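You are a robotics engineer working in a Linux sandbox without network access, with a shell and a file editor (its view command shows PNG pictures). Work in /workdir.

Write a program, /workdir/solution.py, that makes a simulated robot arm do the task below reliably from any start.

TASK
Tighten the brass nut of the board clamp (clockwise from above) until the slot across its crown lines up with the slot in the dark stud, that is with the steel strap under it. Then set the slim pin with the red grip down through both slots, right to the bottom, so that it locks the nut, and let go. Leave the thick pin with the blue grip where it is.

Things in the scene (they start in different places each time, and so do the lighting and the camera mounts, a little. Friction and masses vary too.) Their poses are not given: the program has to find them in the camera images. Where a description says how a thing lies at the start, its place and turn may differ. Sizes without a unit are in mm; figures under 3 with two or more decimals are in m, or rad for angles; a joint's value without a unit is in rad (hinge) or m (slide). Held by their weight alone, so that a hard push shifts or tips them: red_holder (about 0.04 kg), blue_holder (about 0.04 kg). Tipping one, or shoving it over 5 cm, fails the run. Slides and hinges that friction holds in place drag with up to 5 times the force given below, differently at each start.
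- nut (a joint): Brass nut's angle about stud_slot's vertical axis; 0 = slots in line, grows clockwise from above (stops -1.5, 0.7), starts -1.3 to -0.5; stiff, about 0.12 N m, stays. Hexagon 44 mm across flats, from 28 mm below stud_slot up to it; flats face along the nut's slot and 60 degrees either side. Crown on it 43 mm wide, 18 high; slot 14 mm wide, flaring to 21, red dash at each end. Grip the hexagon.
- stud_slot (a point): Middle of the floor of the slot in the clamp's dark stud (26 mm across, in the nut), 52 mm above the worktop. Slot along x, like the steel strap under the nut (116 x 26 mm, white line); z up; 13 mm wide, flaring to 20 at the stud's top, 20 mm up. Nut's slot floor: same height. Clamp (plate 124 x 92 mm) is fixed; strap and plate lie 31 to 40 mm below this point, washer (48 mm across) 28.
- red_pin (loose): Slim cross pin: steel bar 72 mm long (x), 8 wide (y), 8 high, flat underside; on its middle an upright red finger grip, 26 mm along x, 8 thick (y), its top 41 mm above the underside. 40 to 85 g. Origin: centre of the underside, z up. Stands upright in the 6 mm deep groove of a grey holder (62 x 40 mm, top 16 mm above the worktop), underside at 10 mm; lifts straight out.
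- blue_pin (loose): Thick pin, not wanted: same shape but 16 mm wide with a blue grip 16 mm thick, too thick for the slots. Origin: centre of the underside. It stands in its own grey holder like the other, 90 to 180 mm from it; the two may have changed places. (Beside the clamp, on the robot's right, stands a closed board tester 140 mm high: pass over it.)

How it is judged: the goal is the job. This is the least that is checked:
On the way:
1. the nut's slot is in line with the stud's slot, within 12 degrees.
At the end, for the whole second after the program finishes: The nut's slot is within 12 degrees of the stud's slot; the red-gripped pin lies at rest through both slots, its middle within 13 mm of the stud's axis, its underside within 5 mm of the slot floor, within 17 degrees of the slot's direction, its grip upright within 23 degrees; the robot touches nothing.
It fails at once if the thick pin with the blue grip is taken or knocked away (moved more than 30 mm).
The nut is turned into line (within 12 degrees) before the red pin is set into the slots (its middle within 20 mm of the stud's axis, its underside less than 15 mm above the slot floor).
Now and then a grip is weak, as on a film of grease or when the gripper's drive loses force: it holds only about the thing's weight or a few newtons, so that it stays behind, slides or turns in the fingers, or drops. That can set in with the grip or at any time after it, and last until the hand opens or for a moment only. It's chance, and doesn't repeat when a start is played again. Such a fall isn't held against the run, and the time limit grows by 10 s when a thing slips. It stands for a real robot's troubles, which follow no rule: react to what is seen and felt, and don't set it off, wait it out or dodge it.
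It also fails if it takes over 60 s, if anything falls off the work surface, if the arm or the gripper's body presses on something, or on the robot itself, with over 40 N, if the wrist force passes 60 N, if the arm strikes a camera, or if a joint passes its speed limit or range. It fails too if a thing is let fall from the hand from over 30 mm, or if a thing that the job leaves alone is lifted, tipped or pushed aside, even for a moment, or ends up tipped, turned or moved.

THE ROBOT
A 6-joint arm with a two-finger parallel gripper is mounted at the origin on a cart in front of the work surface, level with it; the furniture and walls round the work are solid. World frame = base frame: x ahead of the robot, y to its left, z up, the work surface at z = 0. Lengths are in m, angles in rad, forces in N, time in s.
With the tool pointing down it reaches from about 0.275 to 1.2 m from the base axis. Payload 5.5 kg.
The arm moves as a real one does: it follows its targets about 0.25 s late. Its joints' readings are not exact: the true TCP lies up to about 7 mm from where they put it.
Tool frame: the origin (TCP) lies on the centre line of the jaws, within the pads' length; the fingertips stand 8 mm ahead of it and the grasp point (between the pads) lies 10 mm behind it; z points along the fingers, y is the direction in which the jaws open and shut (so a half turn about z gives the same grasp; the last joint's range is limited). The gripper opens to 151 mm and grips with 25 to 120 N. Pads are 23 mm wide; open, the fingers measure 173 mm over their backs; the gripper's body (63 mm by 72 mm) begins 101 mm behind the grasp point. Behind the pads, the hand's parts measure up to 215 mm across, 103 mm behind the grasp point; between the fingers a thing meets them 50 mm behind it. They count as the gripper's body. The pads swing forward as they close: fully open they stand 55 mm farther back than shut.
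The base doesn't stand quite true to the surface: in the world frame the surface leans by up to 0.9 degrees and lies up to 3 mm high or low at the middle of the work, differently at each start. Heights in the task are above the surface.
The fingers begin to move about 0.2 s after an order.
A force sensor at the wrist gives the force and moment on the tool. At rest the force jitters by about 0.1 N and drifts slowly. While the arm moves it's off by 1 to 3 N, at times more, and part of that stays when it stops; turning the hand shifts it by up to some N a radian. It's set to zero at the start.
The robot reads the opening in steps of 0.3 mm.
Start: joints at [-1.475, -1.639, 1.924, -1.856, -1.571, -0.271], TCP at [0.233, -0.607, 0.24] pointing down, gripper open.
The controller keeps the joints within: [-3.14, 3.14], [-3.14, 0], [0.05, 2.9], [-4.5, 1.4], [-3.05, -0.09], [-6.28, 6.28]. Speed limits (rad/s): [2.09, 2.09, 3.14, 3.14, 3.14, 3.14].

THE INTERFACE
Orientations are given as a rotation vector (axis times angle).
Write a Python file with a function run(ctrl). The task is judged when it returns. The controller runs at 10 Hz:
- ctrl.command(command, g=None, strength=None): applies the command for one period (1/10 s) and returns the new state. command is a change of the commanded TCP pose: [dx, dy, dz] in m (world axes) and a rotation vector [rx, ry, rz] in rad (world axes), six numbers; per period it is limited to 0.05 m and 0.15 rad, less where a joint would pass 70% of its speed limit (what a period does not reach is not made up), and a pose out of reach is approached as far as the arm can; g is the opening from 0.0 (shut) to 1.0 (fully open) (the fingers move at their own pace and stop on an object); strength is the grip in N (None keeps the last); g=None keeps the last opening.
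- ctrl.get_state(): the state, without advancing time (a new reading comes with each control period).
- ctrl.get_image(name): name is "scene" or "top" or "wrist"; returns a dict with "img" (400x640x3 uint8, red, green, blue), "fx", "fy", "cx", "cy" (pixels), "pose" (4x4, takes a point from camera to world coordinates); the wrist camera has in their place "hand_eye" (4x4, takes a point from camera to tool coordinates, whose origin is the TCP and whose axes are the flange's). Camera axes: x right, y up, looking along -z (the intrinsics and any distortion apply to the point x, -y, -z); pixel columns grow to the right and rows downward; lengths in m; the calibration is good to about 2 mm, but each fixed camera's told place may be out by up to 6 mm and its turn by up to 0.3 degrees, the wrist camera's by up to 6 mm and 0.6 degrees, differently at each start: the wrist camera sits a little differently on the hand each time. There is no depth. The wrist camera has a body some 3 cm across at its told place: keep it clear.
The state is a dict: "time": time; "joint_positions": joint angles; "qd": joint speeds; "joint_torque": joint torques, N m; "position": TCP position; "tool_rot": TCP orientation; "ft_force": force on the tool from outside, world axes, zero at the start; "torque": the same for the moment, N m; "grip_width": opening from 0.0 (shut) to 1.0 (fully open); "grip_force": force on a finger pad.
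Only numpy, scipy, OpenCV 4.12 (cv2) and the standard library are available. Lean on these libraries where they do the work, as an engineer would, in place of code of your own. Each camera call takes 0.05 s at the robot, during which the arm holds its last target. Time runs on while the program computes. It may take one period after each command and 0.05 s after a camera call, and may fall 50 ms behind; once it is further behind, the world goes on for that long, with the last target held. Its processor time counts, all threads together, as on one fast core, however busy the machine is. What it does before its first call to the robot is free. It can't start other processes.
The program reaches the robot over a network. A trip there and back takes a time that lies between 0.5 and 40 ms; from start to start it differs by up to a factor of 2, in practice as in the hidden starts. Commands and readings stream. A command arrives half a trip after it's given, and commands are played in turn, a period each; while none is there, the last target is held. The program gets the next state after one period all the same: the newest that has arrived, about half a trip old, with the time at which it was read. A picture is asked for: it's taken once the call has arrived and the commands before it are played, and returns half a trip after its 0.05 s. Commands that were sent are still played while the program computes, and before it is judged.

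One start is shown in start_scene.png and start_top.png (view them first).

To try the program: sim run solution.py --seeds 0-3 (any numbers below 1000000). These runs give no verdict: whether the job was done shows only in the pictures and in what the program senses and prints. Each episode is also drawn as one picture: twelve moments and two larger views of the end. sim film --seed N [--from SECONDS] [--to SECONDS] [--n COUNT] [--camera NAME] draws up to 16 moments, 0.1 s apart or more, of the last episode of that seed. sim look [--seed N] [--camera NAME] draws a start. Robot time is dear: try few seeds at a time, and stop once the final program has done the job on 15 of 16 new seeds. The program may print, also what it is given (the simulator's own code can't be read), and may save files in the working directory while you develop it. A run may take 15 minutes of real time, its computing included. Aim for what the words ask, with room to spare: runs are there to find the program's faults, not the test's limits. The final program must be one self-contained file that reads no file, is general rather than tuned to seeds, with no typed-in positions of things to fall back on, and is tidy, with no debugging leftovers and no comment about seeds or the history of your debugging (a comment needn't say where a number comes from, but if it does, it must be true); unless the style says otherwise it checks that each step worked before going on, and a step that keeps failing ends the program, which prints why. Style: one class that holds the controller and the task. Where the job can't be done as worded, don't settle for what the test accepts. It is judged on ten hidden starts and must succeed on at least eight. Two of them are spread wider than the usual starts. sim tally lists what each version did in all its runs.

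View /workdir/start_scene.png

View /workdir/start_top.png

```bash
cd /workdir; ls -la; sim --help; sim run --help; sim look --help; sim film --help; nproc; python3 -V
```

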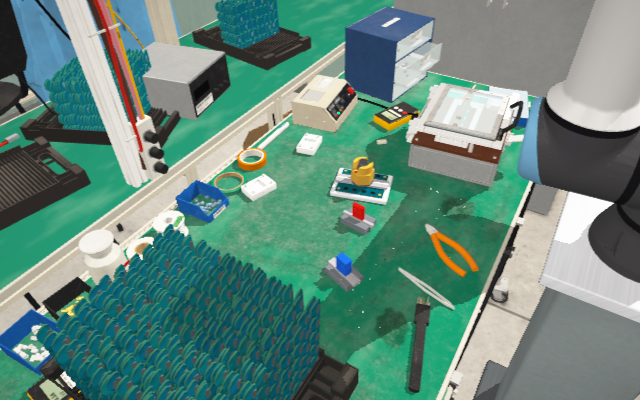

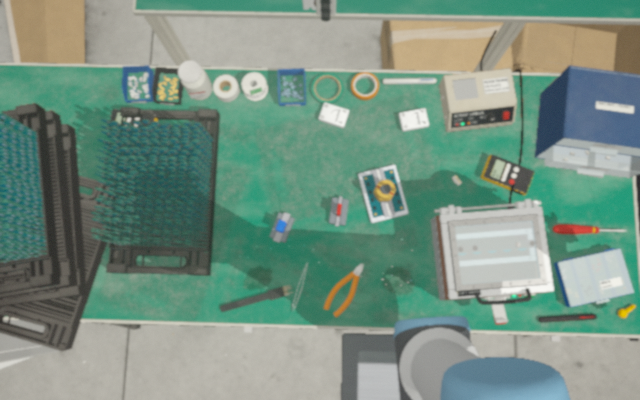

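```text
total 756
drwxr-xr-x  3 agent agent   4096 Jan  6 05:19 .
drwxr-xr-x 23 root  root    4096 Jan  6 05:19 ..
drwxr-xr-x  2 agent agent   4096 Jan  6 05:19 pics
-rw-r--r--  1 agent agent 408871 Jan  1  1970 start_scene.png
-rw-r--r--  1 agent agent 349067 Jan  1  1970 start_top.png
usage: sim [-h] {run,look,film,tally} ...

positional arguments:
  {run,look,film,tally}

options:
  -h, --help            show this help message and exit
usage: sim run [-h] [--seeds SEEDS] [--film] program

positional arguments:
  program

options:
  -h, --help     show this help message and exit
  --seeds SEEDS
  --film
usage: sim look [-h] [--seed SEED] [--camera CAMERA]

options:
  -h, --help       show this help message and exit
  --seed SEED
  --camera CAMERA
usage: sim film [-h] [--seed SEED] [--from START] [--to STOP] [--n N]
                [--camera CAMERA]

options:
  -h, --help       show this help message and exit
  --seed SEED
  --from START
  --to STOP
  --n N
  --camera CAMERA
4
Python 3.13.15
```

```bash
cd /workdir; for s in 1 2 3; do sim look --seed $s --camera top; done; sim look --seed 1 --camera wrist; sim look --seed 1; ls pics; python3 -c "import cv2,scipy,numpy;print(cv2.__version__,scipy.__version__,numpy.__version__)"; python3 -c "import matplotlib"; sim tally
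```

```text
picture: /workdir/pics/look_1.png
picture: /workdir/pics/look_2.png
picture: /workdir/pics/look_3.png
picture: /workdir/pics/look_4.png
picture: /workdir/pics/look_5.png
look_1.png
look_2.png
look_3.png
look_4.png
look_5.png
4.12.0 1.16.1 2.3.5
no runs yet
Traceback (most recent call last):
  File "<string>", line 1, in <module>
    import matplotlib
ModuleNotFoundError: No module named 'matplotlib'
```

View /workdir/pics/look_1.png

View /workdir/pics/look_2.png

View /workdir/pics/look_3.png

View /workdir/pics/look_4.png

View /workdir/pics/look_5.png

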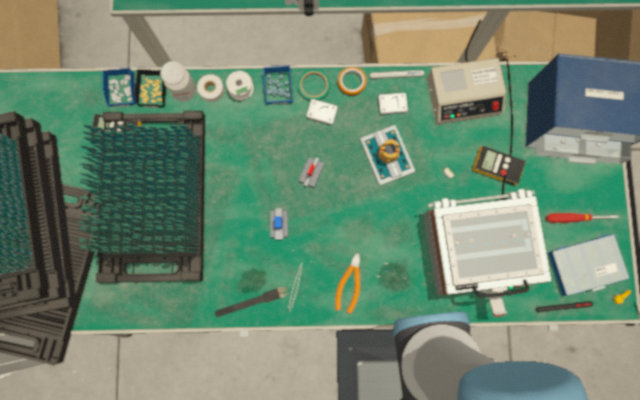

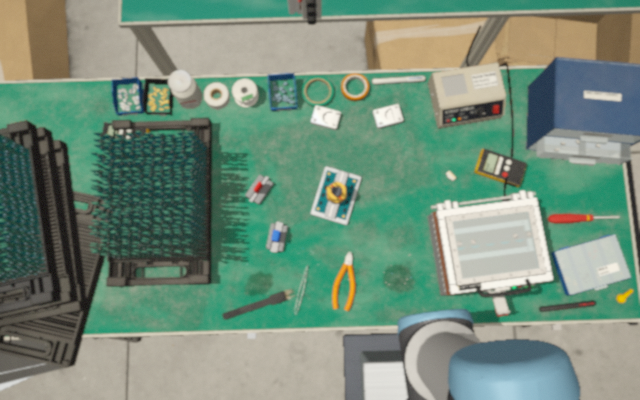

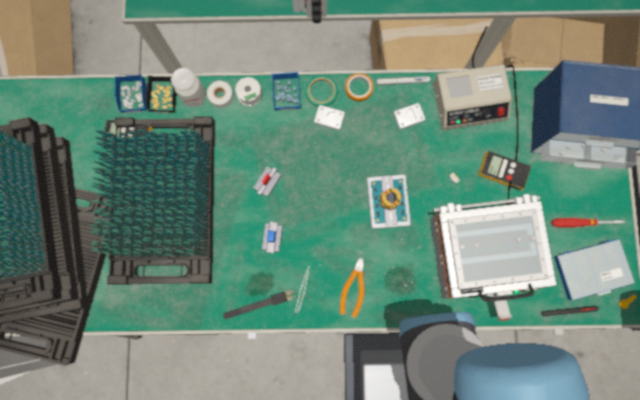

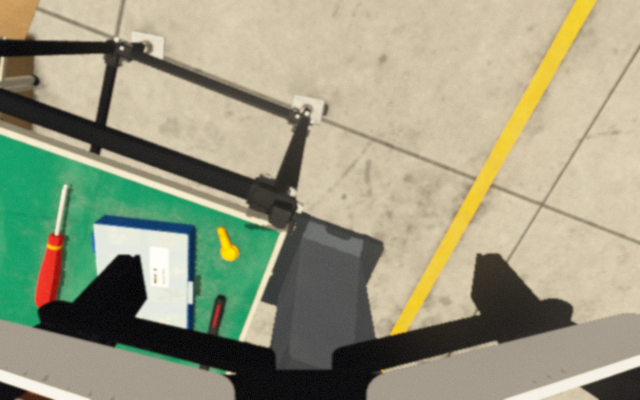

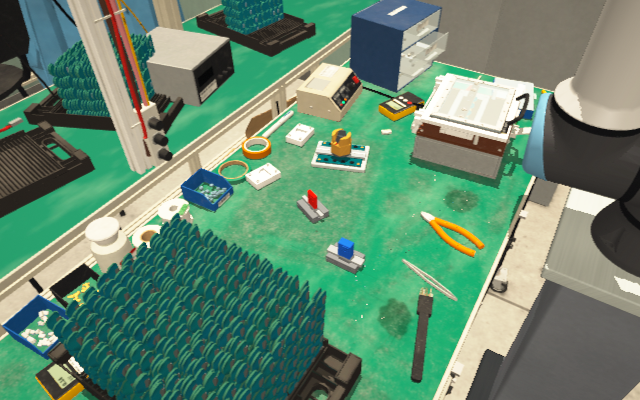

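```bash
cd /workdir; mkdir -p dev data; cat > dev/probe0.py <<'E'
import numpy as np, pickle
def run(ctrl):
    np.set_printoptions(precision=4,suppress=True)
    s=ctrl.get_state(); print(s)
    out={}
    for n in ('scene','top','wrist'):
        d=ctrl.get_image(n); out[n]=d
        print(n,{k:v for k,v in d.items() if k!='img'})
    pickle.dump((s,out),open('data/p0.pkl','wb'))
    print([a for a in dir(ctrl) if not a.startswith('_')])
E
sim run dev/probe0.py --seeds 1; ls data pics
```

```text
seed 1: ran (1.47 s)
  peaks (forces smoothed over 0.04 s; joint_speed as a share of its limit): {'wrist_N': 0.04, 'joint_speed': 0.0}
  printed:
    {'time': 0.0, 'joint_positions': array([-1.475 , -1.6387,  1.9242, -1.8563, -1.5708, -0.271 ]), 'qd': array([-0.0009,  0.0001, -0.0008, -0.0005,  0.001 ,  0.0011]), 'joint_torque': array([  0.5304, -40.6558, -47.0479,  -4.5287,   0.0617,   0.0229]), 'position': array([ 0.2331, -0.6068,  0.24  ]), 'tool_rot': array([ 2.5893, -1.7791,  0.    ]), 'ft_force': array([0., 0., 0.]), 'torque': array([0.0061, 0.004 , 0.0023]), 'grip_force': 0.0, 'grip_width': 0.9990716180371354}
    scene {'fx': 462.2368940487326, 'fy': 462.2368940487326, 'cx': 327.9518059472291, 'cy': 198.40536356155295, 'pose': array([[-0.853 ,  0.3638, -0.3743,  0.2201],
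           [-0.5219, -0.5848,  0.621 ,  0.8195],
           [ 0.007 ,  0.725 ,  0.6887,  0.671 ],
           [ 0.    ,  0.    ,  0.    ,  1.    ]])}
    top {'fx': 575.9474051253422, 'fy': 575.9474051253422, 'cx': 320.05893837772805, 'cy': 200.42002014970484, 'pose': array([[-0.019 ,  0.9895, -0.1435,  0.3237],
           [-0.9998, -0.0181,  0.0075,  0.2552],
           [ 0.0048,  0.1436,  0.9896,  1.3537],
           [ 0.    ,  0.    ,  0.    ,  1.    ]])}
    wrist {'fx': 416.4934496981687, 'fy': 416.4934496981687, 'cx': 317.87603331345457, 'cy': 202.62865291520853, 'hand_eye': array([[-0.0005,  0.9358,  0.3526,  0.0962],
           [ 1.    ,  0.0005,  0.0003,  0.0006],
           [ 0.0001,  0.3526, -0.9358, -0.2156],
           [ 0.    ,  0.    ,  0.    ,  1.    ]])}
    ['MotionError', 'command', 'get_image', 'get_state']
1 run
data:
p0.pkl

pics:
look_1.png
look_2.png
look_3.png
look_4.png
look_5.png
```

```bash
cd /workdir; cat > dev/a.py <<'E'
import numpy as np, pickle, cv2
s,o=pickle.load(open('data/p0.pkl','rb'))
def back(c,u,v,z):
    d=c['pose'][:3,:3]@np.array([(u-c['cx'])/c['fx'],-(v-c['cy'])/c['fy'],-1]);p=c['pose'][:3,3]
    return p+d*(z-p[2])/d[2]
for n,u,v,z in [('nut',389,151,.06),('red',311,170,.04),('blue',278,223,.04),('tester',432,205,.14),('tester',550,285,.14),('cab',530,150,.2),('rack',203,200,0.03),('rackpcb',195,200,0.12),('pliers',355,255,0),('edge',300,328,0),('far',300,66,0),('box',322,112,0.01),('psu',435,120,0.07)]:
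    print(n,back(o['top'],u,v,z).round(3))
a=cv2.resize(o['top']['img'][90:290,220:460,::-1],None,fx=4,fy=4,interpolation=cv2.INTER_CUBIC)
b=cv2.resize(o['scene']['img'][100:300,260:420,::-1],None,fx=4,fy=4,interpolation=cv2.INTER_CUBIC)
cv2.imwrite('data/v.png',np.hstack([a,b]))
E
python3 dev/a.py
```

View /workdir/data/v.png

```text
nut [0.623 0.085 0.06 ]
red [0.586 0.265 0.04 ]
blue [0.464 0.343 0.04 ]
tester [0.485 0.008 0.14 ]
tester [ 0.312 -0.231  0.14 ]
cab [ 0.588 -0.187  0.2  ]
rack [0.522 0.517 0.03 ]
rackpcb [0.508 0.516 0.12 ]
pliers [0.389 0.165 0.   ]
edge [0.224 0.297 0.   ]
far [0.855 0.288 0.   ]
box [0.734 0.236 0.01 ]
psu [ 0.692 -0.023  0.07 ]
```

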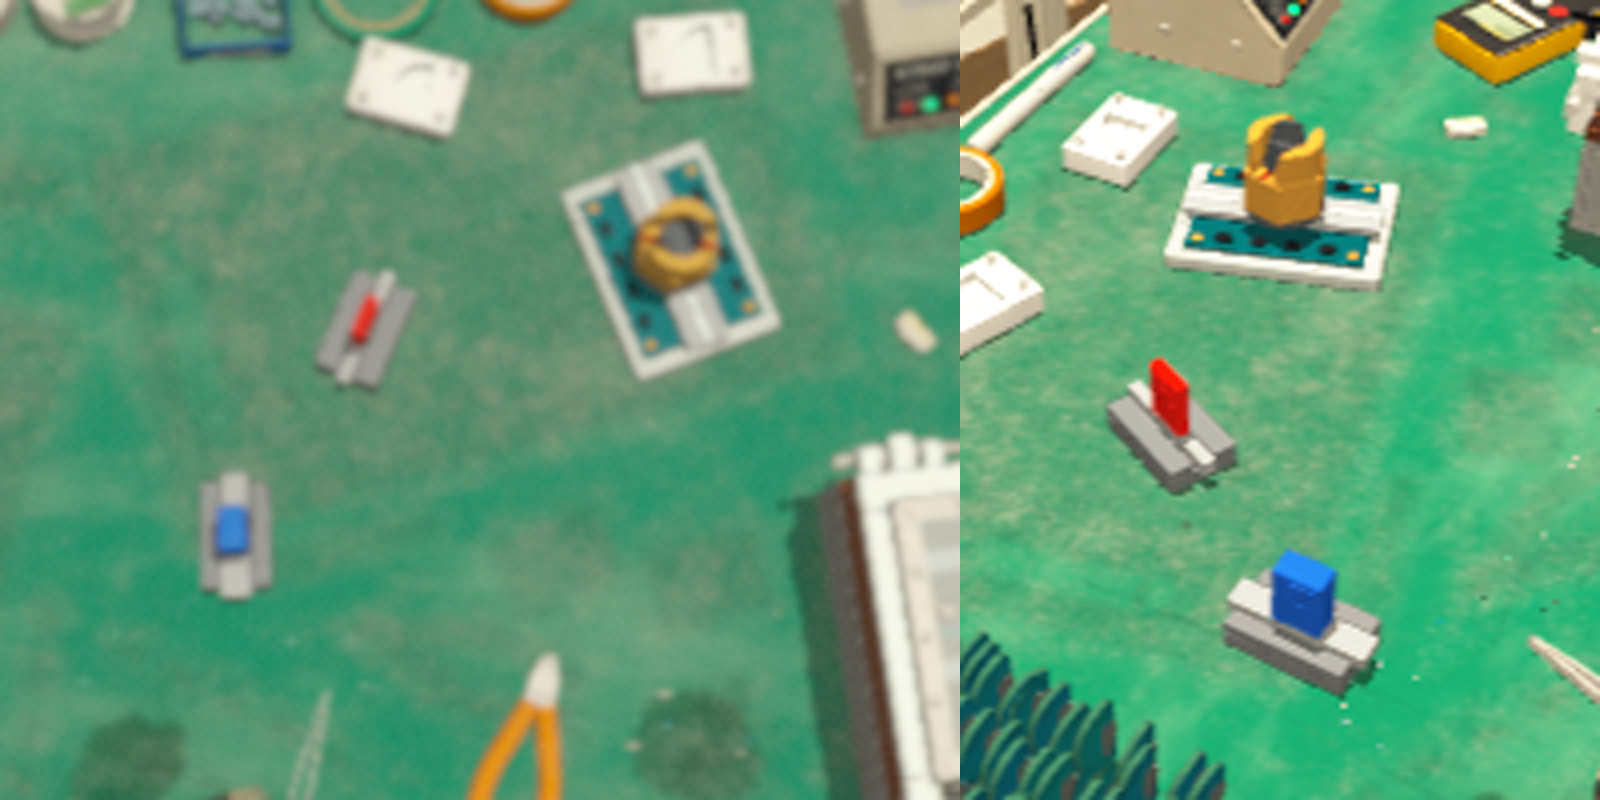

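```bash
cd /workdir; cat > dev/probe1.py <<'E'
import numpy as np, pickle
from scipy.spatial.transform import Rotation as Rot
def down(yaw): return Rot.from_euler('z',yaw)*Rot.from_euler('x',np.pi)
def run(ctrl):
    np.set_printoptions(precision=4,suppress=True)
    s=ctrl.get_state(); P=[s['position'].copy(),Rot.from_rotvec(s['tool_rot'])]
    log=[];ims=[]
    def step(p,R,g=None):
        s=ctrl.command(np.r_[p-P[0],(R*P[1].inv()).as_rotvec()],g); P[0]=p;P[1]=R
        log.append((p,R.as_rotvec(),s)); return s
    def move(p,R,g=None,v=.3,w=1.0,n0=6):
        p=np.array(p,float);p0,R0=P; rv=(R*R0.inv()).as_rotvec()
        n=int(max(np.linalg.norm(p-p0)/v,np.linalg.norm(rv)/w)*15)+4
        for i in range(1,n+1):
            t=i/n;t=t*t*(3-2*t)
            step(p0+t*(p-p0),Rot.from_rotvec(t*rv)*R0,g)
        for i in range(n0): s=step(p,R,g)
    def snap(tag,names=('wrist',)):
        for n in names:
            d=ctrl.get_image(n); s=ctrl.get_state(); ims.append((tag,n,d,s))
        print(tag,round(s['time'],2),s['position']-P[0],s['ft_force'],s['grip_width'])
    snap('start',('top','scene','wrist'))
    move([.45,-.35,.3],down(-.6),n0=0,v=.4)
    c=np.array([.623,.085,0]); y=np.radians(25)
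    move(c+[0,0,.22],down(y)); snap('c22')
    move(c+[0,0,.12],down(y),g=.5); snap('c12',('wrist','scene','top'))
    move(c+[0,0,.10],down(y+1.),g=.5); snap('c10b')
    move(c+[0,0,.10],down(y-1.),g=.3); snap('c10c')
    move(c+[0,0,.10],down(y),g=.0); snap('c10shut',('wrist','scene'))
    r=np.array([.586,.265,0]); y=np.radians(-22)
    move(r+[0,0,.12],down(y),g=.25); snap('r12')
    move(r+[0,0,.07],down(y),g=.25); snap('r07',('wrist','scene'))
    pickle.dump((log,ims),open('data/p1.pkl','wb'))
E
sim run dev/probe1.py --seeds 1
cat > dev/a.py <<'E'
import numpy as np, pickle, cv2
log,ims=pickle.load(open('data/p1.pkl','rb'))
W=[d['img'][:,:,::-1] for t,n,d,s in ims if n=='wrist'][1:]+[d['img'][:,:,::-1] for t,n,d,s in ims if n=='scene'][-1:]
cv2.imwrite('data/v.png',np.vstack([np.hstack(W[i:i+2]) for i in range(0,8,2)]))
np.set_printoptions(precision=4,suppress=True,linewidth=200)
for p,r,s in log[:75]: print(round(s['time'],3),p,s['position']-p,s['ft_force'].round(1),round(s['grip_width'],3))
E
python3 dev/a.py
```

View /workdir/data/v.png

```text
seed 1: ran (20.82 s)
  peaks (forces smoothed over 0.04 s; joint_speed as a share of its limit): {'wrist_N': 1.03, 'joint_speed': 0.32}
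  printed:
    start 0.17 [-0. -0.  0.] [-0.0103  0.1104 -0.0492] 0.9990716180371354
    c22 5.12 [-0.     -0.0001  0.    ] [0.3082 0.5336 0.455 ] 0.9990716180371354
    c12 6.8 [0.     0.     0.0001] [ 0.1872  0.9857 -0.0669] 0.4995358090185677
    c10b 9.26 [0. 0. 0.] [-0.2198  0.8799  0.3326] 0.4995358090185677
    c10c 13.32 [-0.  0.  0.] [0.2273 0.5188 0.3168] 0.29972148541114063
    c10shut 15.93 [-0.  0.  0.] [-0.0265  0.6537 -0.0936] 0.0
    r12 18.2 [ 0.     -0.0001 -0.    ] [0.336  0.4074 0.2412] 0.24976790450928385
    r07 19.52 [-0.      0.      0.0001] [0.5286 0.1385 0.1221] 0.24976790450928385
seed 1 drawn, picture: /workdir/pics/film_2_1.png
1 run
0.267 [ 0.2355 -0.6039  0.2407] [-0.0024 -0.0028 -0.0007] [-0.1 -0.1 -0.1] 0.999
0.367 [ 0.2424 -0.5957  0.2426] [-0.0085 -0.01   -0.0024] [-0.5 -0.5 -0.2] 0.999
0.467 [ 0.2531 -0.5831  0.2455] [-0.0163 -0.0193 -0.0046] [-0.5 -0.1  0.3] 0.999
0.567 [ 0.267  -0.5667  0.2494] [-0.0243 -0.0289 -0.0068] [0.3 0.3 1.1] 0.999
0.667 [ 0.2834 -0.5472  0.2539] [-0.0315 -0.0377 -0.0088] [-1.1 -0.3 -1.5] 0.999
0.767 [ 0.3017 -0.5255  0.259 ] [-0.0375 -0.0452 -0.0105] [-0.2  0.5 -1. ] 0.999
0.867 [ 0.3213 -0.5023  0.2644] [-0.0421 -0.0512 -0.0117] [-0.8  0.  -1.3] 0.999
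0.967 [ 0.3416 -0.4784  0.27  ] [-0.0452 -0.0553 -0.0126] [ 0.9  0.2 -0.5] 0.999
1.067 [ 0.3618 -0.4544  0.2756] [-0.0468 -0.0577 -0.0131] [-1.8 -0.3  0.2] 0.999
1.167 [ 0.3814 -0.4312  0.281 ] [-0.0469 -0.0582 -0.0132] [-1.7 -0.9 -2. ] 0.999
1.267 [ 0.3997 -0.4096  0.2861] [-0.0456 -0.0569 -0.0129] [0.7 1.3 0.4] 0.999
1.367 [ 0.4161 -0.3901  0.2906] [-0.0428 -0.0536 -0.0121] [1.6 1.4 1.6] 0.999
1.467 [ 0.43   -0.3737  0.2945] [-0.0385 -0.0484 -0.0109] [ 1.1  1.8 -1.4] 0.999
1.567 [ 0.4407 -0.361   0.2974] [-0.0328 -0.0413 -0.0093] [ 0.3  1.7 -0.5] 0.999
1.667 [ 0.4476 -0.3529  0.2993] [-0.0256 -0.0323 -0.0073] [-1.   2.4 -0.1] 0.999
1.767 [ 0.45 -0.35  0.3 ] [-0.0168 -0.0213 -0.0048] [-0.3  1.6  0.4] 0.999
1.867 [ 0.4507 -0.3483  0.2997] [-0.0097 -0.0133 -0.0022] [0.4 1.3 2.5] 0.999
1.967 [ 0.4527 -0.3432  0.2987] [-0.0069 -0.012  -0.0001] [0.4 1.6 0.6] 0.999
2.067 [ 0.4559 -0.3351  0.2973] [-0.007  -0.0151  0.0017] [-0.   0.2 -0.2] 0.999
2.167 [ 0.4603 -0.3242  0.2953] [-0.0084 -0.0201  0.0032] [ 0.5  0.5 -0.7] 0.999
2.267 [ 0.4656 -0.3108  0.2928] [-0.0104 -0.0259  0.0045] [1.  0.  0.7] 0.999
2.367 [ 0.4718 -0.2951  0.2899] [-0.0125 -0.0317  0.0057] [0.7 0.4 0.5] 0.999
2.467 [ 0.4789 -0.2774  0.2867] [-0.0145 -0.0372  0.0068] [ 0.1 -0.8 -0.1] 0.999
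2.567 [ 0.4866 -0.2581  0.2831] [-0.0163 -0.0421  0.0077] [ 0.4  0.4 -1. ] 0.999
2.667 [ 0.4949 -0.2372  0.2793] [-0.0178 -0.0465  0.0085] [0.1 0.2 1.8] 0.999
2.767 [ 0.5036 -0.2152  0.2752] [-0.0191 -0.0503  0.0092] [-0.9  0.3  1. ] 0.999
2.867 [ 0.5127 -0.1922  0.271 ] [-0.0202 -0.0534  0.0098] [ 0.5  1.2 -0.2] 0.999
2.967 [ 0.5221 -0.1686  0.2666] [-0.021  -0.0559  0.0103] [-1.2  0.2  0.3] 0.999
3.067 [ 0.5317 -0.1446  0.2622] [-0.0216 -0.0578  0.0106] [-0.8  0.1 -0.5] 0.999
3.167 [ 0.5413 -0.1204  0.2578] [-0.022  -0.059   0.0108] [0.  0.5 0.3] 0.999
3.267 [ 0.5509 -0.0964  0.2534] [-0.0222 -0.0595  0.0109] [ 0.3  0.9 -1. ] 0.999
3.367 [ 0.5603 -0.0728  0.249 ] [-0.022  -0.0594  0.0108] [-1.1  0.2 -1.1] 0.999
3.467 [ 0.5694 -0.0498  0.2448] [-0.0217 -0.0587  0.0107] [0.1 0.8 0.4] 0.999
3.567 [ 0.5781 -0.0278  0.2407] [-0.0212 -0.0572  0.0105] [-1.2  0.3 -2. ] 0.999
3.667 [ 0.5864 -0.0069  0.2369] [-0.0204 -0.0551  0.0101] [-0.7  1.  -1.3] 0.999
3.767 [0.5941 0.0124 0.2333] [-0.0193 -0.0523  0.0096] [ 0.8  1.7 -0.7] 0.999
3.867 [0.6012 0.0301 0.2301] [-0.0181 -0.0488  0.009 ] [-0.5  0.9 -1.3] 0.999
3.967 [0.6074 0.0458 0.2272] [-0.0166 -0.0446  0.0082] [-0.7  1.4 -3.1] 0.999
4.067 [0.6127 0.0592 0.2247] [-0.0148 -0.0398  0.0074] [0.5 2.2 0.1] 0.999
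4.167 [0.6171 0.0701 0.2227] [-0.0128 -0.0343  0.0064] [0.  1.2 0. ] 0.999
4.267 [0.6203 0.0782 0.2213] [-0.0105 -0.0281  0.0052] [1.4 0.7 0.2] 0.999
4.367 [0.6223 0.0833 0.2203] [-0.008  -0.0212  0.004 ] [1.1 0.7 1.6] 0.999
4.467 [0.623 0.085 0.22 ] [-0.0051 -0.0138  0.0026] [ 0.5  1.2 -0.3] 0.999
4.567 [0.623 0.085 0.22 ] [-0.0028 -0.0074  0.0014] [1.1 1.2 0.1] 0.999
4.667 [0.623 0.085 0.22 ] [-0.0014 -0.0037  0.0007] [ 0.5  0.6 -0.3] 0.999
4.767 [0.623 0.085 0.22 ] [-0.0007 -0.0018  0.0003] [0.3 0.9 0.1] 0.999
4.867 [0.623 0.085 0.22 ] [-0.0003 -0.0008  0.0002] [0.5 0.8 0.3] 0.999
4.967 [0.623 0.085 0.22 ] [-0.0002 -0.0004  0.0001] [0.1 0.3 0.2] 0.999
5.067 [0.623 0.085 0.22 ] [-0.0001 -0.0002  0.    ] [0.1 0.4 0.3] 0.999
5.225 [0.623  0.085  0.2166] [ 0.     -0.      0.0034] [0.3 0.8 0.7] 0.999
5.325 [0.623  0.085  0.2074] [ 0.0001 -0.      0.0115] [-0.2  0.7  1.2] 0.999
5.425 [0.623  0.085  0.1941] [ 0.0002 -0.      0.021 ] [0.1 0.3 0.4] 0.94
5.525 [0.623  0.085  0.1783] [ 0.0003 -0.0001  0.0294] [0.8 0.7 1.5] 0.851
5.625 [0.623  0.085  0.1617] [ 0.0004 -0.      0.0349] [-0.7  1.3  0.7] 0.738
5.725 [0.623  0.085  0.1459] [ 0.0005 -0.0001  0.0372] [-0.1  1.1 -0.2] 0.605
5.825 [0.623  0.085  0.1326] [ 0.0005 -0.0001  0.0357] [-0.4  1.1 -0.3] 0.503
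5.925 [0.623  0.085  0.1234] [ 0.0004 -0.0001  0.0302] [-0.7  1.6 -1.2] 0.5
6.025 [0.623 0.085 0.12 ] [ 0.0003 -0.      0.0208] [ 0.5  0.5 -0.4] 0.5
6.125 [0.623 0.085 0.12 ] [ 0.0001 -0.      0.0114] [ 0.2  1.3 -0.9] 0.5
6.225 [0.623 0.085 0.12 ] [-0.0001  0.      0.0056] [-0.3  1.5 -0.1] 0.5
6.325 [0.623 0.085 0.12 ] [-0.     -0.      0.0027] [-0.4  0.9 -0.6] 0.5
6.425 [0.623 0.085 0.12 ] [-0.      0.      0.0013] [0.1 1.2 0.2] 0.5
6.525 [0.623 0.085 0.12 ] [-0.     -0.      0.0006] [0.3 0.6 0. ] 0.5
6.625 [0.623 0.085 0.12 ] [-0.     -0.      0.0003] [0.3 1.  0. ] 0.5
6.9 [0.623  0.085  0.1198] [0.     0.     0.0002] [0.2 0.9 0. ] 0.5
7.0 [0.623  0.085  0.1193] [-0.      0.      0.0006] [0.4 0.9 0.3] 0.5
7.1 [0.623  0.085  0.1185] [0.     0.     0.0012] [0.1 0.9 0.3] 0.5
7.2 [0.623  0.085  0.1175] [0.     0.     0.0018] [-0.4  0.8 -0.2] 0.5
7.3 [0.623  0.085  0.1162] [ 0.     -0.      0.0024] [-0.1 -0.1 -0.2] 0.5
7.4 [0.623  0.085  0.1148] [0.     0.     0.0029] [-0.   0.1  0.3] 0.5
7.5 [0.623  0.085  0.1133] [0.     0.     0.0033] [-0.   0.5  1.1] 0.5
7.6 [0.623  0.085  0.1117] [0.     0.     0.0036] [ 0.1  0.9 -0.2] 0.5
7.7 [0.623 0.085 0.11 ] [ 0.     -0.      0.0039] [-0.   0.3  0.5] 0.5
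7.8 [0.623  0.085  0.1083] [-0.    -0.     0.004] [-0.6  0.5  1.4] 0.5
7.9 [0.623  0.085  0.1067] [0.    0.    0.004] [-0.2  0.7  0.4] 0.5
```

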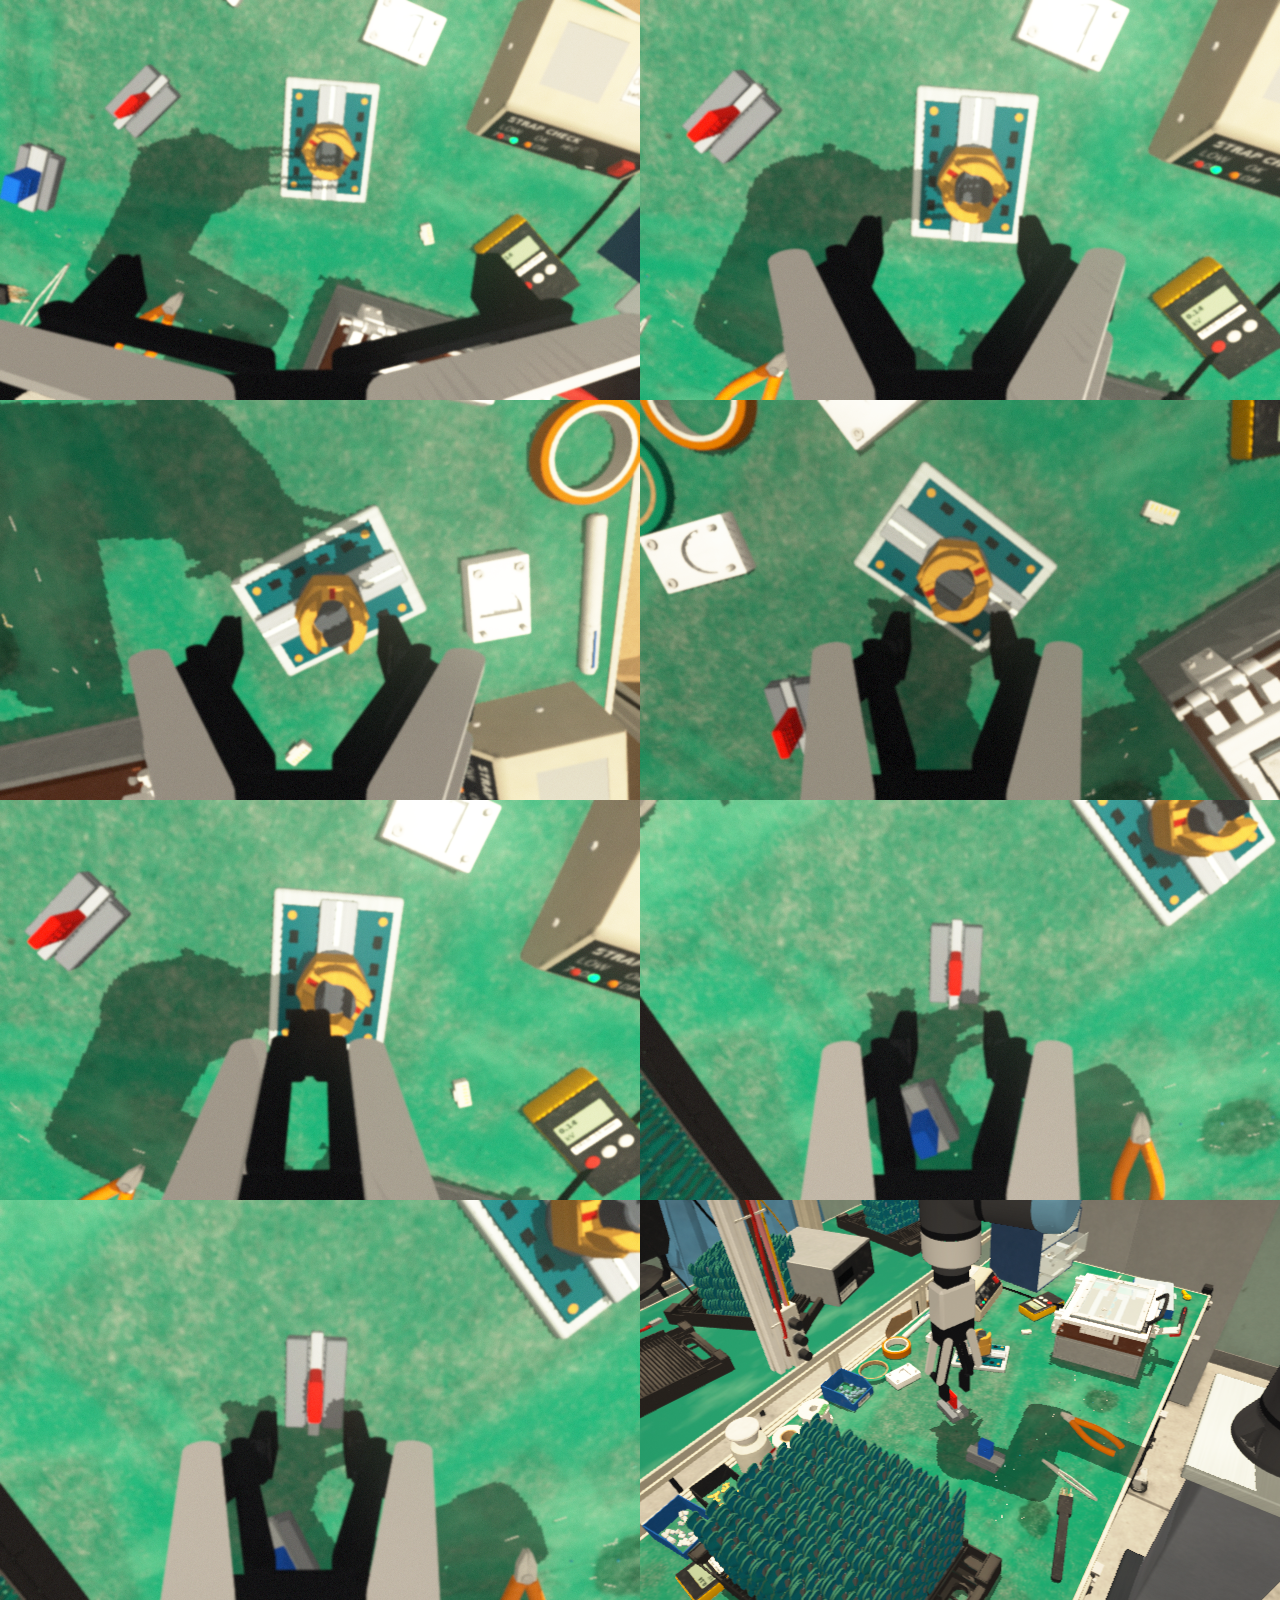

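```bash
cd /workdir; cat > dev/a.py <<'E'
import numpy as np, pickle, cv2
log,ims=pickle.load(open('data/p1.pkl','rb'))
W=[d['img'][:,:,::-1] for t,n,d,s in ims if n=='wrist'][1:]
z=lambda im,x,y:cv2.resize(im[y:y+200,x:x+200],None,fx=4,fy=4,interpolation=cv2.INTER_CUBIC)
cv2.imwrite('data/v.png',np.vstack([np.hstack([z(W[1],230,70),z(W[2],230,90)]),np.hstack([z(W[3],215,60),z(W[6],215,110)])]))
E
python3 dev/a.py
```

View /workdir/data/v.png

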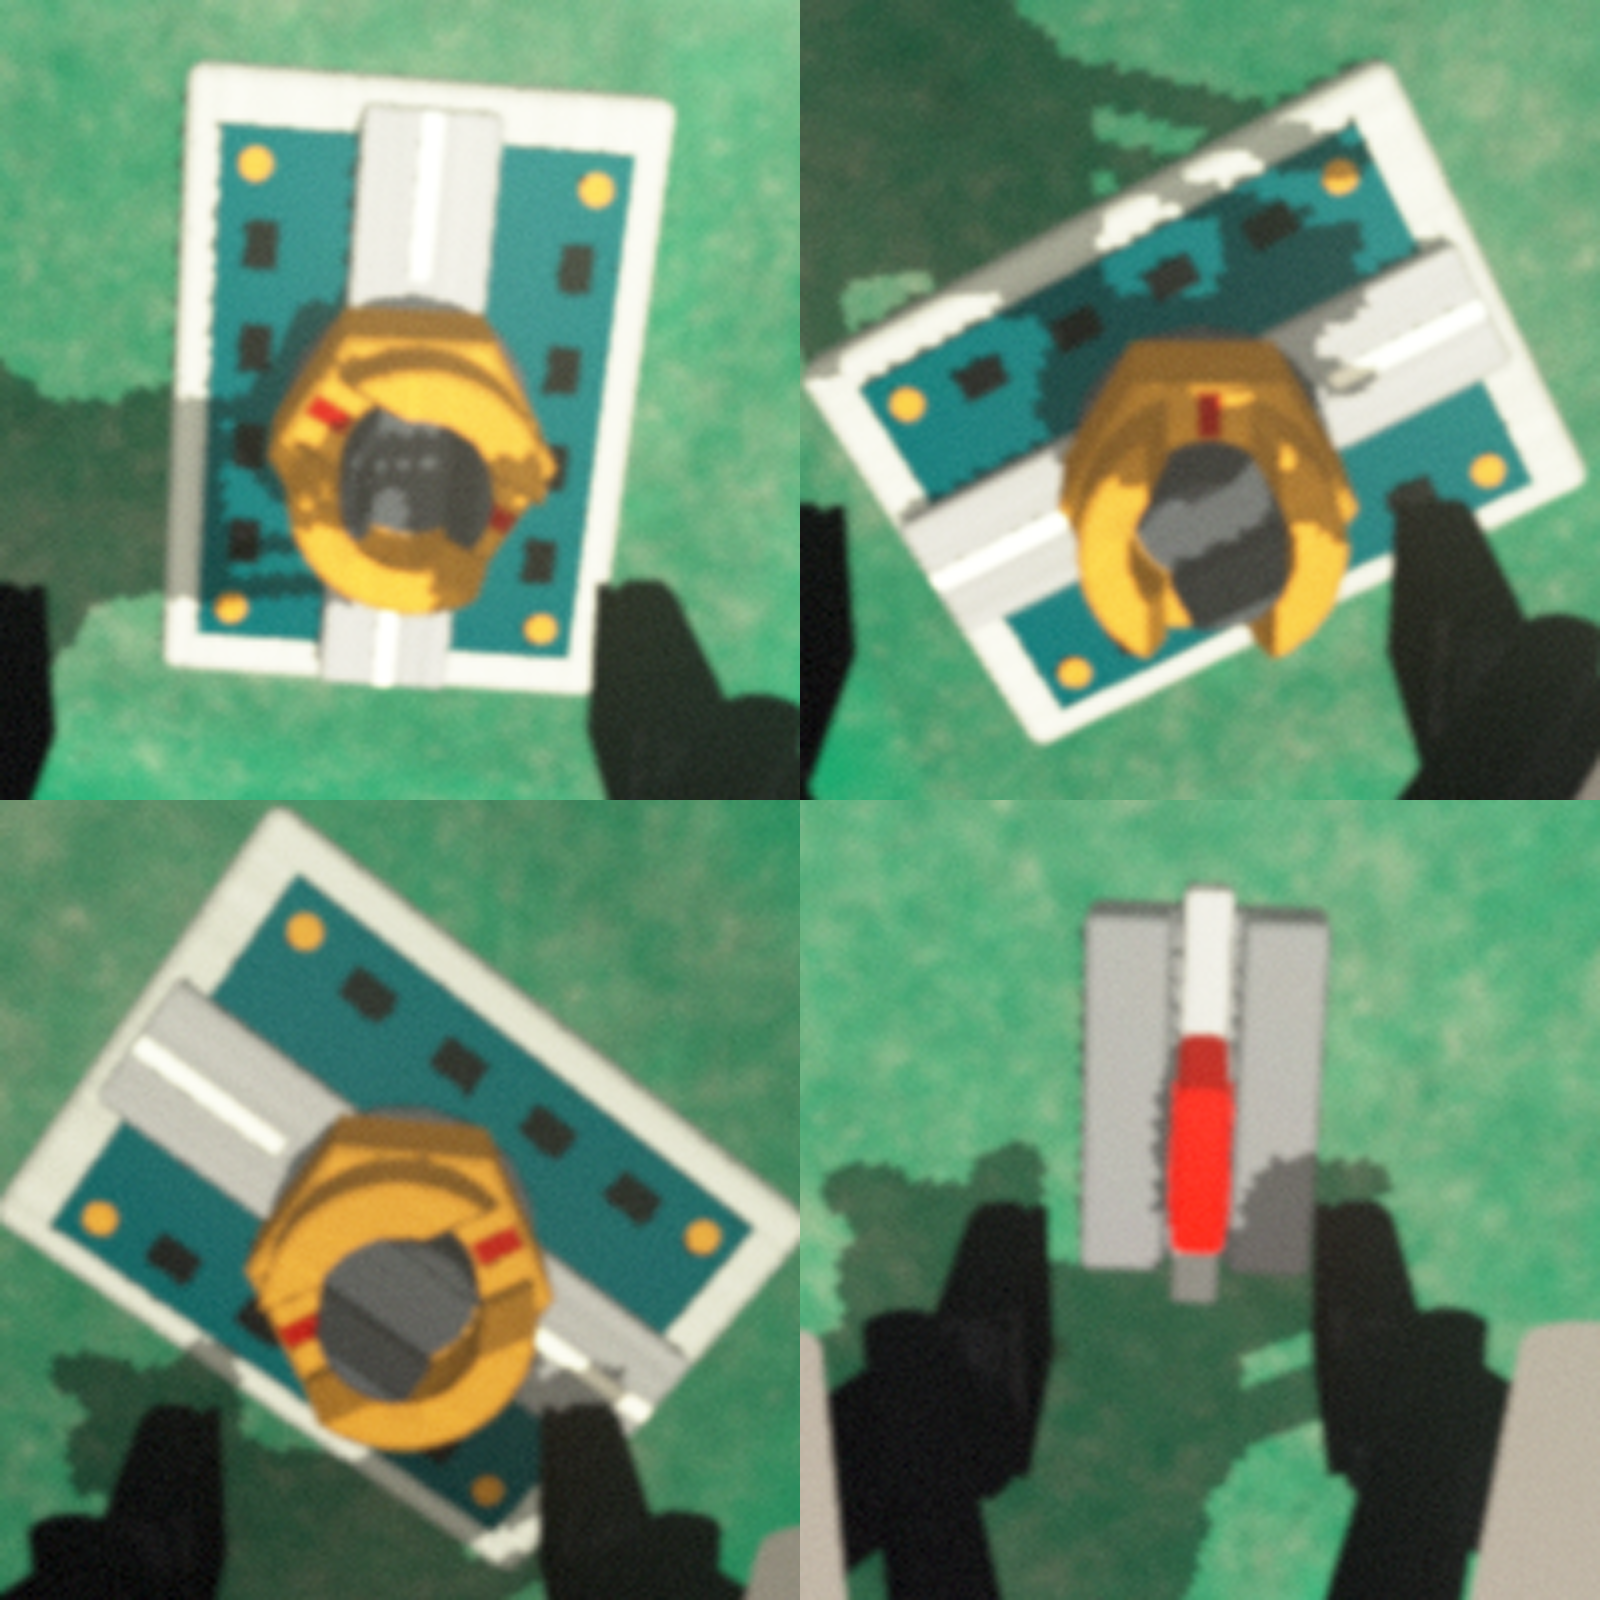

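```bash
cd /workdir; cat > dev/b.py <<'E'
import numpy as np, pickle, cv2
from scipy.spatial.transform import Rotation as Rot
from scipy.optimize import least_squares
np.set_printoptions(precision=4,suppress=True,linewidth=200)
log,ims=pickle.load(open('data/p1.pkl','rb'))
W=[(t,d,s) for t,n,d,s in ims if n=='wrist'][1:]
def T(R,p):
    M=np.eye(4);M[:3,:3]=R;M[:3,3]=p;return M
def proj(d,C,X):
    q=(X-C[:3,3])@C[:3,:3]
    return np.c_[d['cx']+d['fx']*q[:,0]/-q[:,2],d['cy']+d['fy']*q[:,1]/q[:,2]]
obs=[]
S=np.array([[1,1],[1,-1],[-1,1],[-1,-1]])
for t,d,s in W:
    im=d['img'].astype(np.float32); y=np.clip((im[...,0]-im[...,2])/(im[...,0]+im[...,2]+10)+.1,0,1)
    n,lab,st,ce=cv2.connectedComponentsWithStats((y>.25).astype(np.uint8))
    F=T(Rot.from_rotvec(s['tool_rot']).as_matrix(),s['position'])
    X=Rot.from_euler('z',.38).apply(np.c_[S*[.044,.029],np.zeros(4)])+[.621,.083,.014]
    uv=proj(d,F@d['hand_eye'],X)
    for k in range(4):
        c=[i for i in range(1,n) if 12<st[i,4]<150]
        i=min(c,key=lambda i:np.linalg.norm(ce[i]-uv[k]))
        if np.linalg.norm(ce[i]-uv[k])<22: obs.append((d,F,k,ce[i],t)); print(t,k,ce[i],uv[k],st[i,4])
def res(x):
    H=T(Rot.from_rotvec(x[3:6]).as_matrix(),x[:3]); r=[]
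    X=Rot.from_rotvec(x[9:12]).apply(np.c_[S*x[12:14],np.zeros(4)])+x[6:9]
    for d,F,k,uv,t in obs:
        E=d['hand_eye'].copy();E[:3,3]+=x[:3];E[:3,:3]=H[:3,:3]@E[:3,:3]
        r+=list((proj(d,F@E,X[k:k+1])[0]-uv)/.3)
    return np.r_[r,x[:3]/.004,x[3:6]/.007,x[9:11]/.015]
o=least_squares(res,np.r_[np.zeros(6),.621,.083,.014,0,0,.38,.044,.029],x_scale=.01)
print(o.x); print(np.sqrt(np.diag(np.linalg.inv(o.jac.T@o.jac)))); print((o.fun[:-8]*.3).reshape(-1,2).round(2).T)
E
python3 dev/b.py
```

```text
c22 0 [298.5     95.8333] [291.5078 103.0674] 36
c22 1 [364. 101.] [349.7766 106.3693] 37
c22 2 [293.3333 183.8   ] [288.7661 187.0873] 30
c22 3 [354.2581 188.3548] [342.9896 189.9464] 31
c12 0 [293.3966 110.3966] [283.9384 119.9017] 58
c12 1 [378.5254 117.0678] [359.1908 124.1255] 59
c12 2 [287.4038 221.3846] [281.1081 224.8038] 52
c12 3 [364.5    226.7917] [349.746  228.3179] 48
c10b 0 [364.7419 133.7419] [347.9693 122.1065] 62
c10b 2 [256.25 190.6 ] [245.5084 179.5693] 60
c10c 0 [239.6406 164.1875] [251.3128 179.0169] 64
c10c 2 [336.4727 232.2182] [343.8738 240.6031] 55
c10c 3 [390.1846 169.    ] [389.9158 184.873 ] 65
c10shut 0 [291.8451 114.5493] [281.7655 124.6108] 71
c10shut 2 [285.5205 232.3288] [279.038  235.0366] 73
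c10shut 3 [367.5385 236.1795] [351.5716 238.6781] 39
r12 0 [462.1633   2.102 ] [464.0359  21.5437] 49
r12 2 [533.8507  99.5821] [533.5448 112.2856] 67
r07 2 [572.6067 108.4719] [570.8067 123.4809] 89
[ 0.0022  0.0025 -0.     -0.0048  0.0039 -0.002   0.6354  0.0742  0.0186  0.003   0.0114  0.3617  0.0451  0.0321]
[0.0005 0.0005 0.004  0.0014 0.0014 0.001  0.0001 0.0001 0.004  0.0066 0.0059 0.0016 0.0001 0.0001]
[[-0.02 -0.14 -0.01 -0.06  0.06 -0.24 -0.09  0.2  -0.31  0.38  0.09 -0.02 -0.2   0.13  0.15  0.01  0.03 -0.05  0.03]
 [ 0.15  0.    0.33 -0.01  0.15 -0.09  0.03 -0.24 -0.27  0.07  0.23  0.01 -0.39  0.09 -0.74  0.73 -0.79  0.34  0.47]]
```

```bash
cd /workdir; cat >> dev/b.py <<'E'
x=o.x
def HE(d):
    E=d['hand_eye'].copy();E[:3,3]+=x[:3];E[:3,:3]=Rot.from_rotvec(x[3:6]).as_matrix()@E[:3,:3];return E
tiles=[]
for t,d,s in W:
    if t in('c10b','r12'): continue
    w=s['grip_width']*.151; dz=.08-np.sqrt(.08**2-(w/2)**2)
    im=d['img'][:,:,::-1]
    for sg in (-1,1):
        P=np.array([[.0115,sg*w/2,.008-dz],[-.0115,sg*w/2,.008-dz],[.0115,sg*w/2,-.022-dz]])
        uv=proj(d,HE(d),P); c=uv[0].round().astype(int)
        t_=cv2.resize(np.clip(im[c[1]-15:c[1]+45,c[0]-25:c[0]+25]*1.8,0,255).astype(np.uint8),None,fx=6,fy=6,interpolation=cv2.INTER_CUBIC)
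        for p in uv: cv2.circle(t_,tuple(((p-c+[25.5,15.5])*6).astype(int)),3,(0,0,255),-1)
        tiles.append(t_)
cv2.imwrite('data/v.png',np.vstack([np.hstack(tiles[0::2]),np.hstack(tiles[1::2])]))
E
python3 dev/b.py >/dev/null
```

View /workdir/data/v.png

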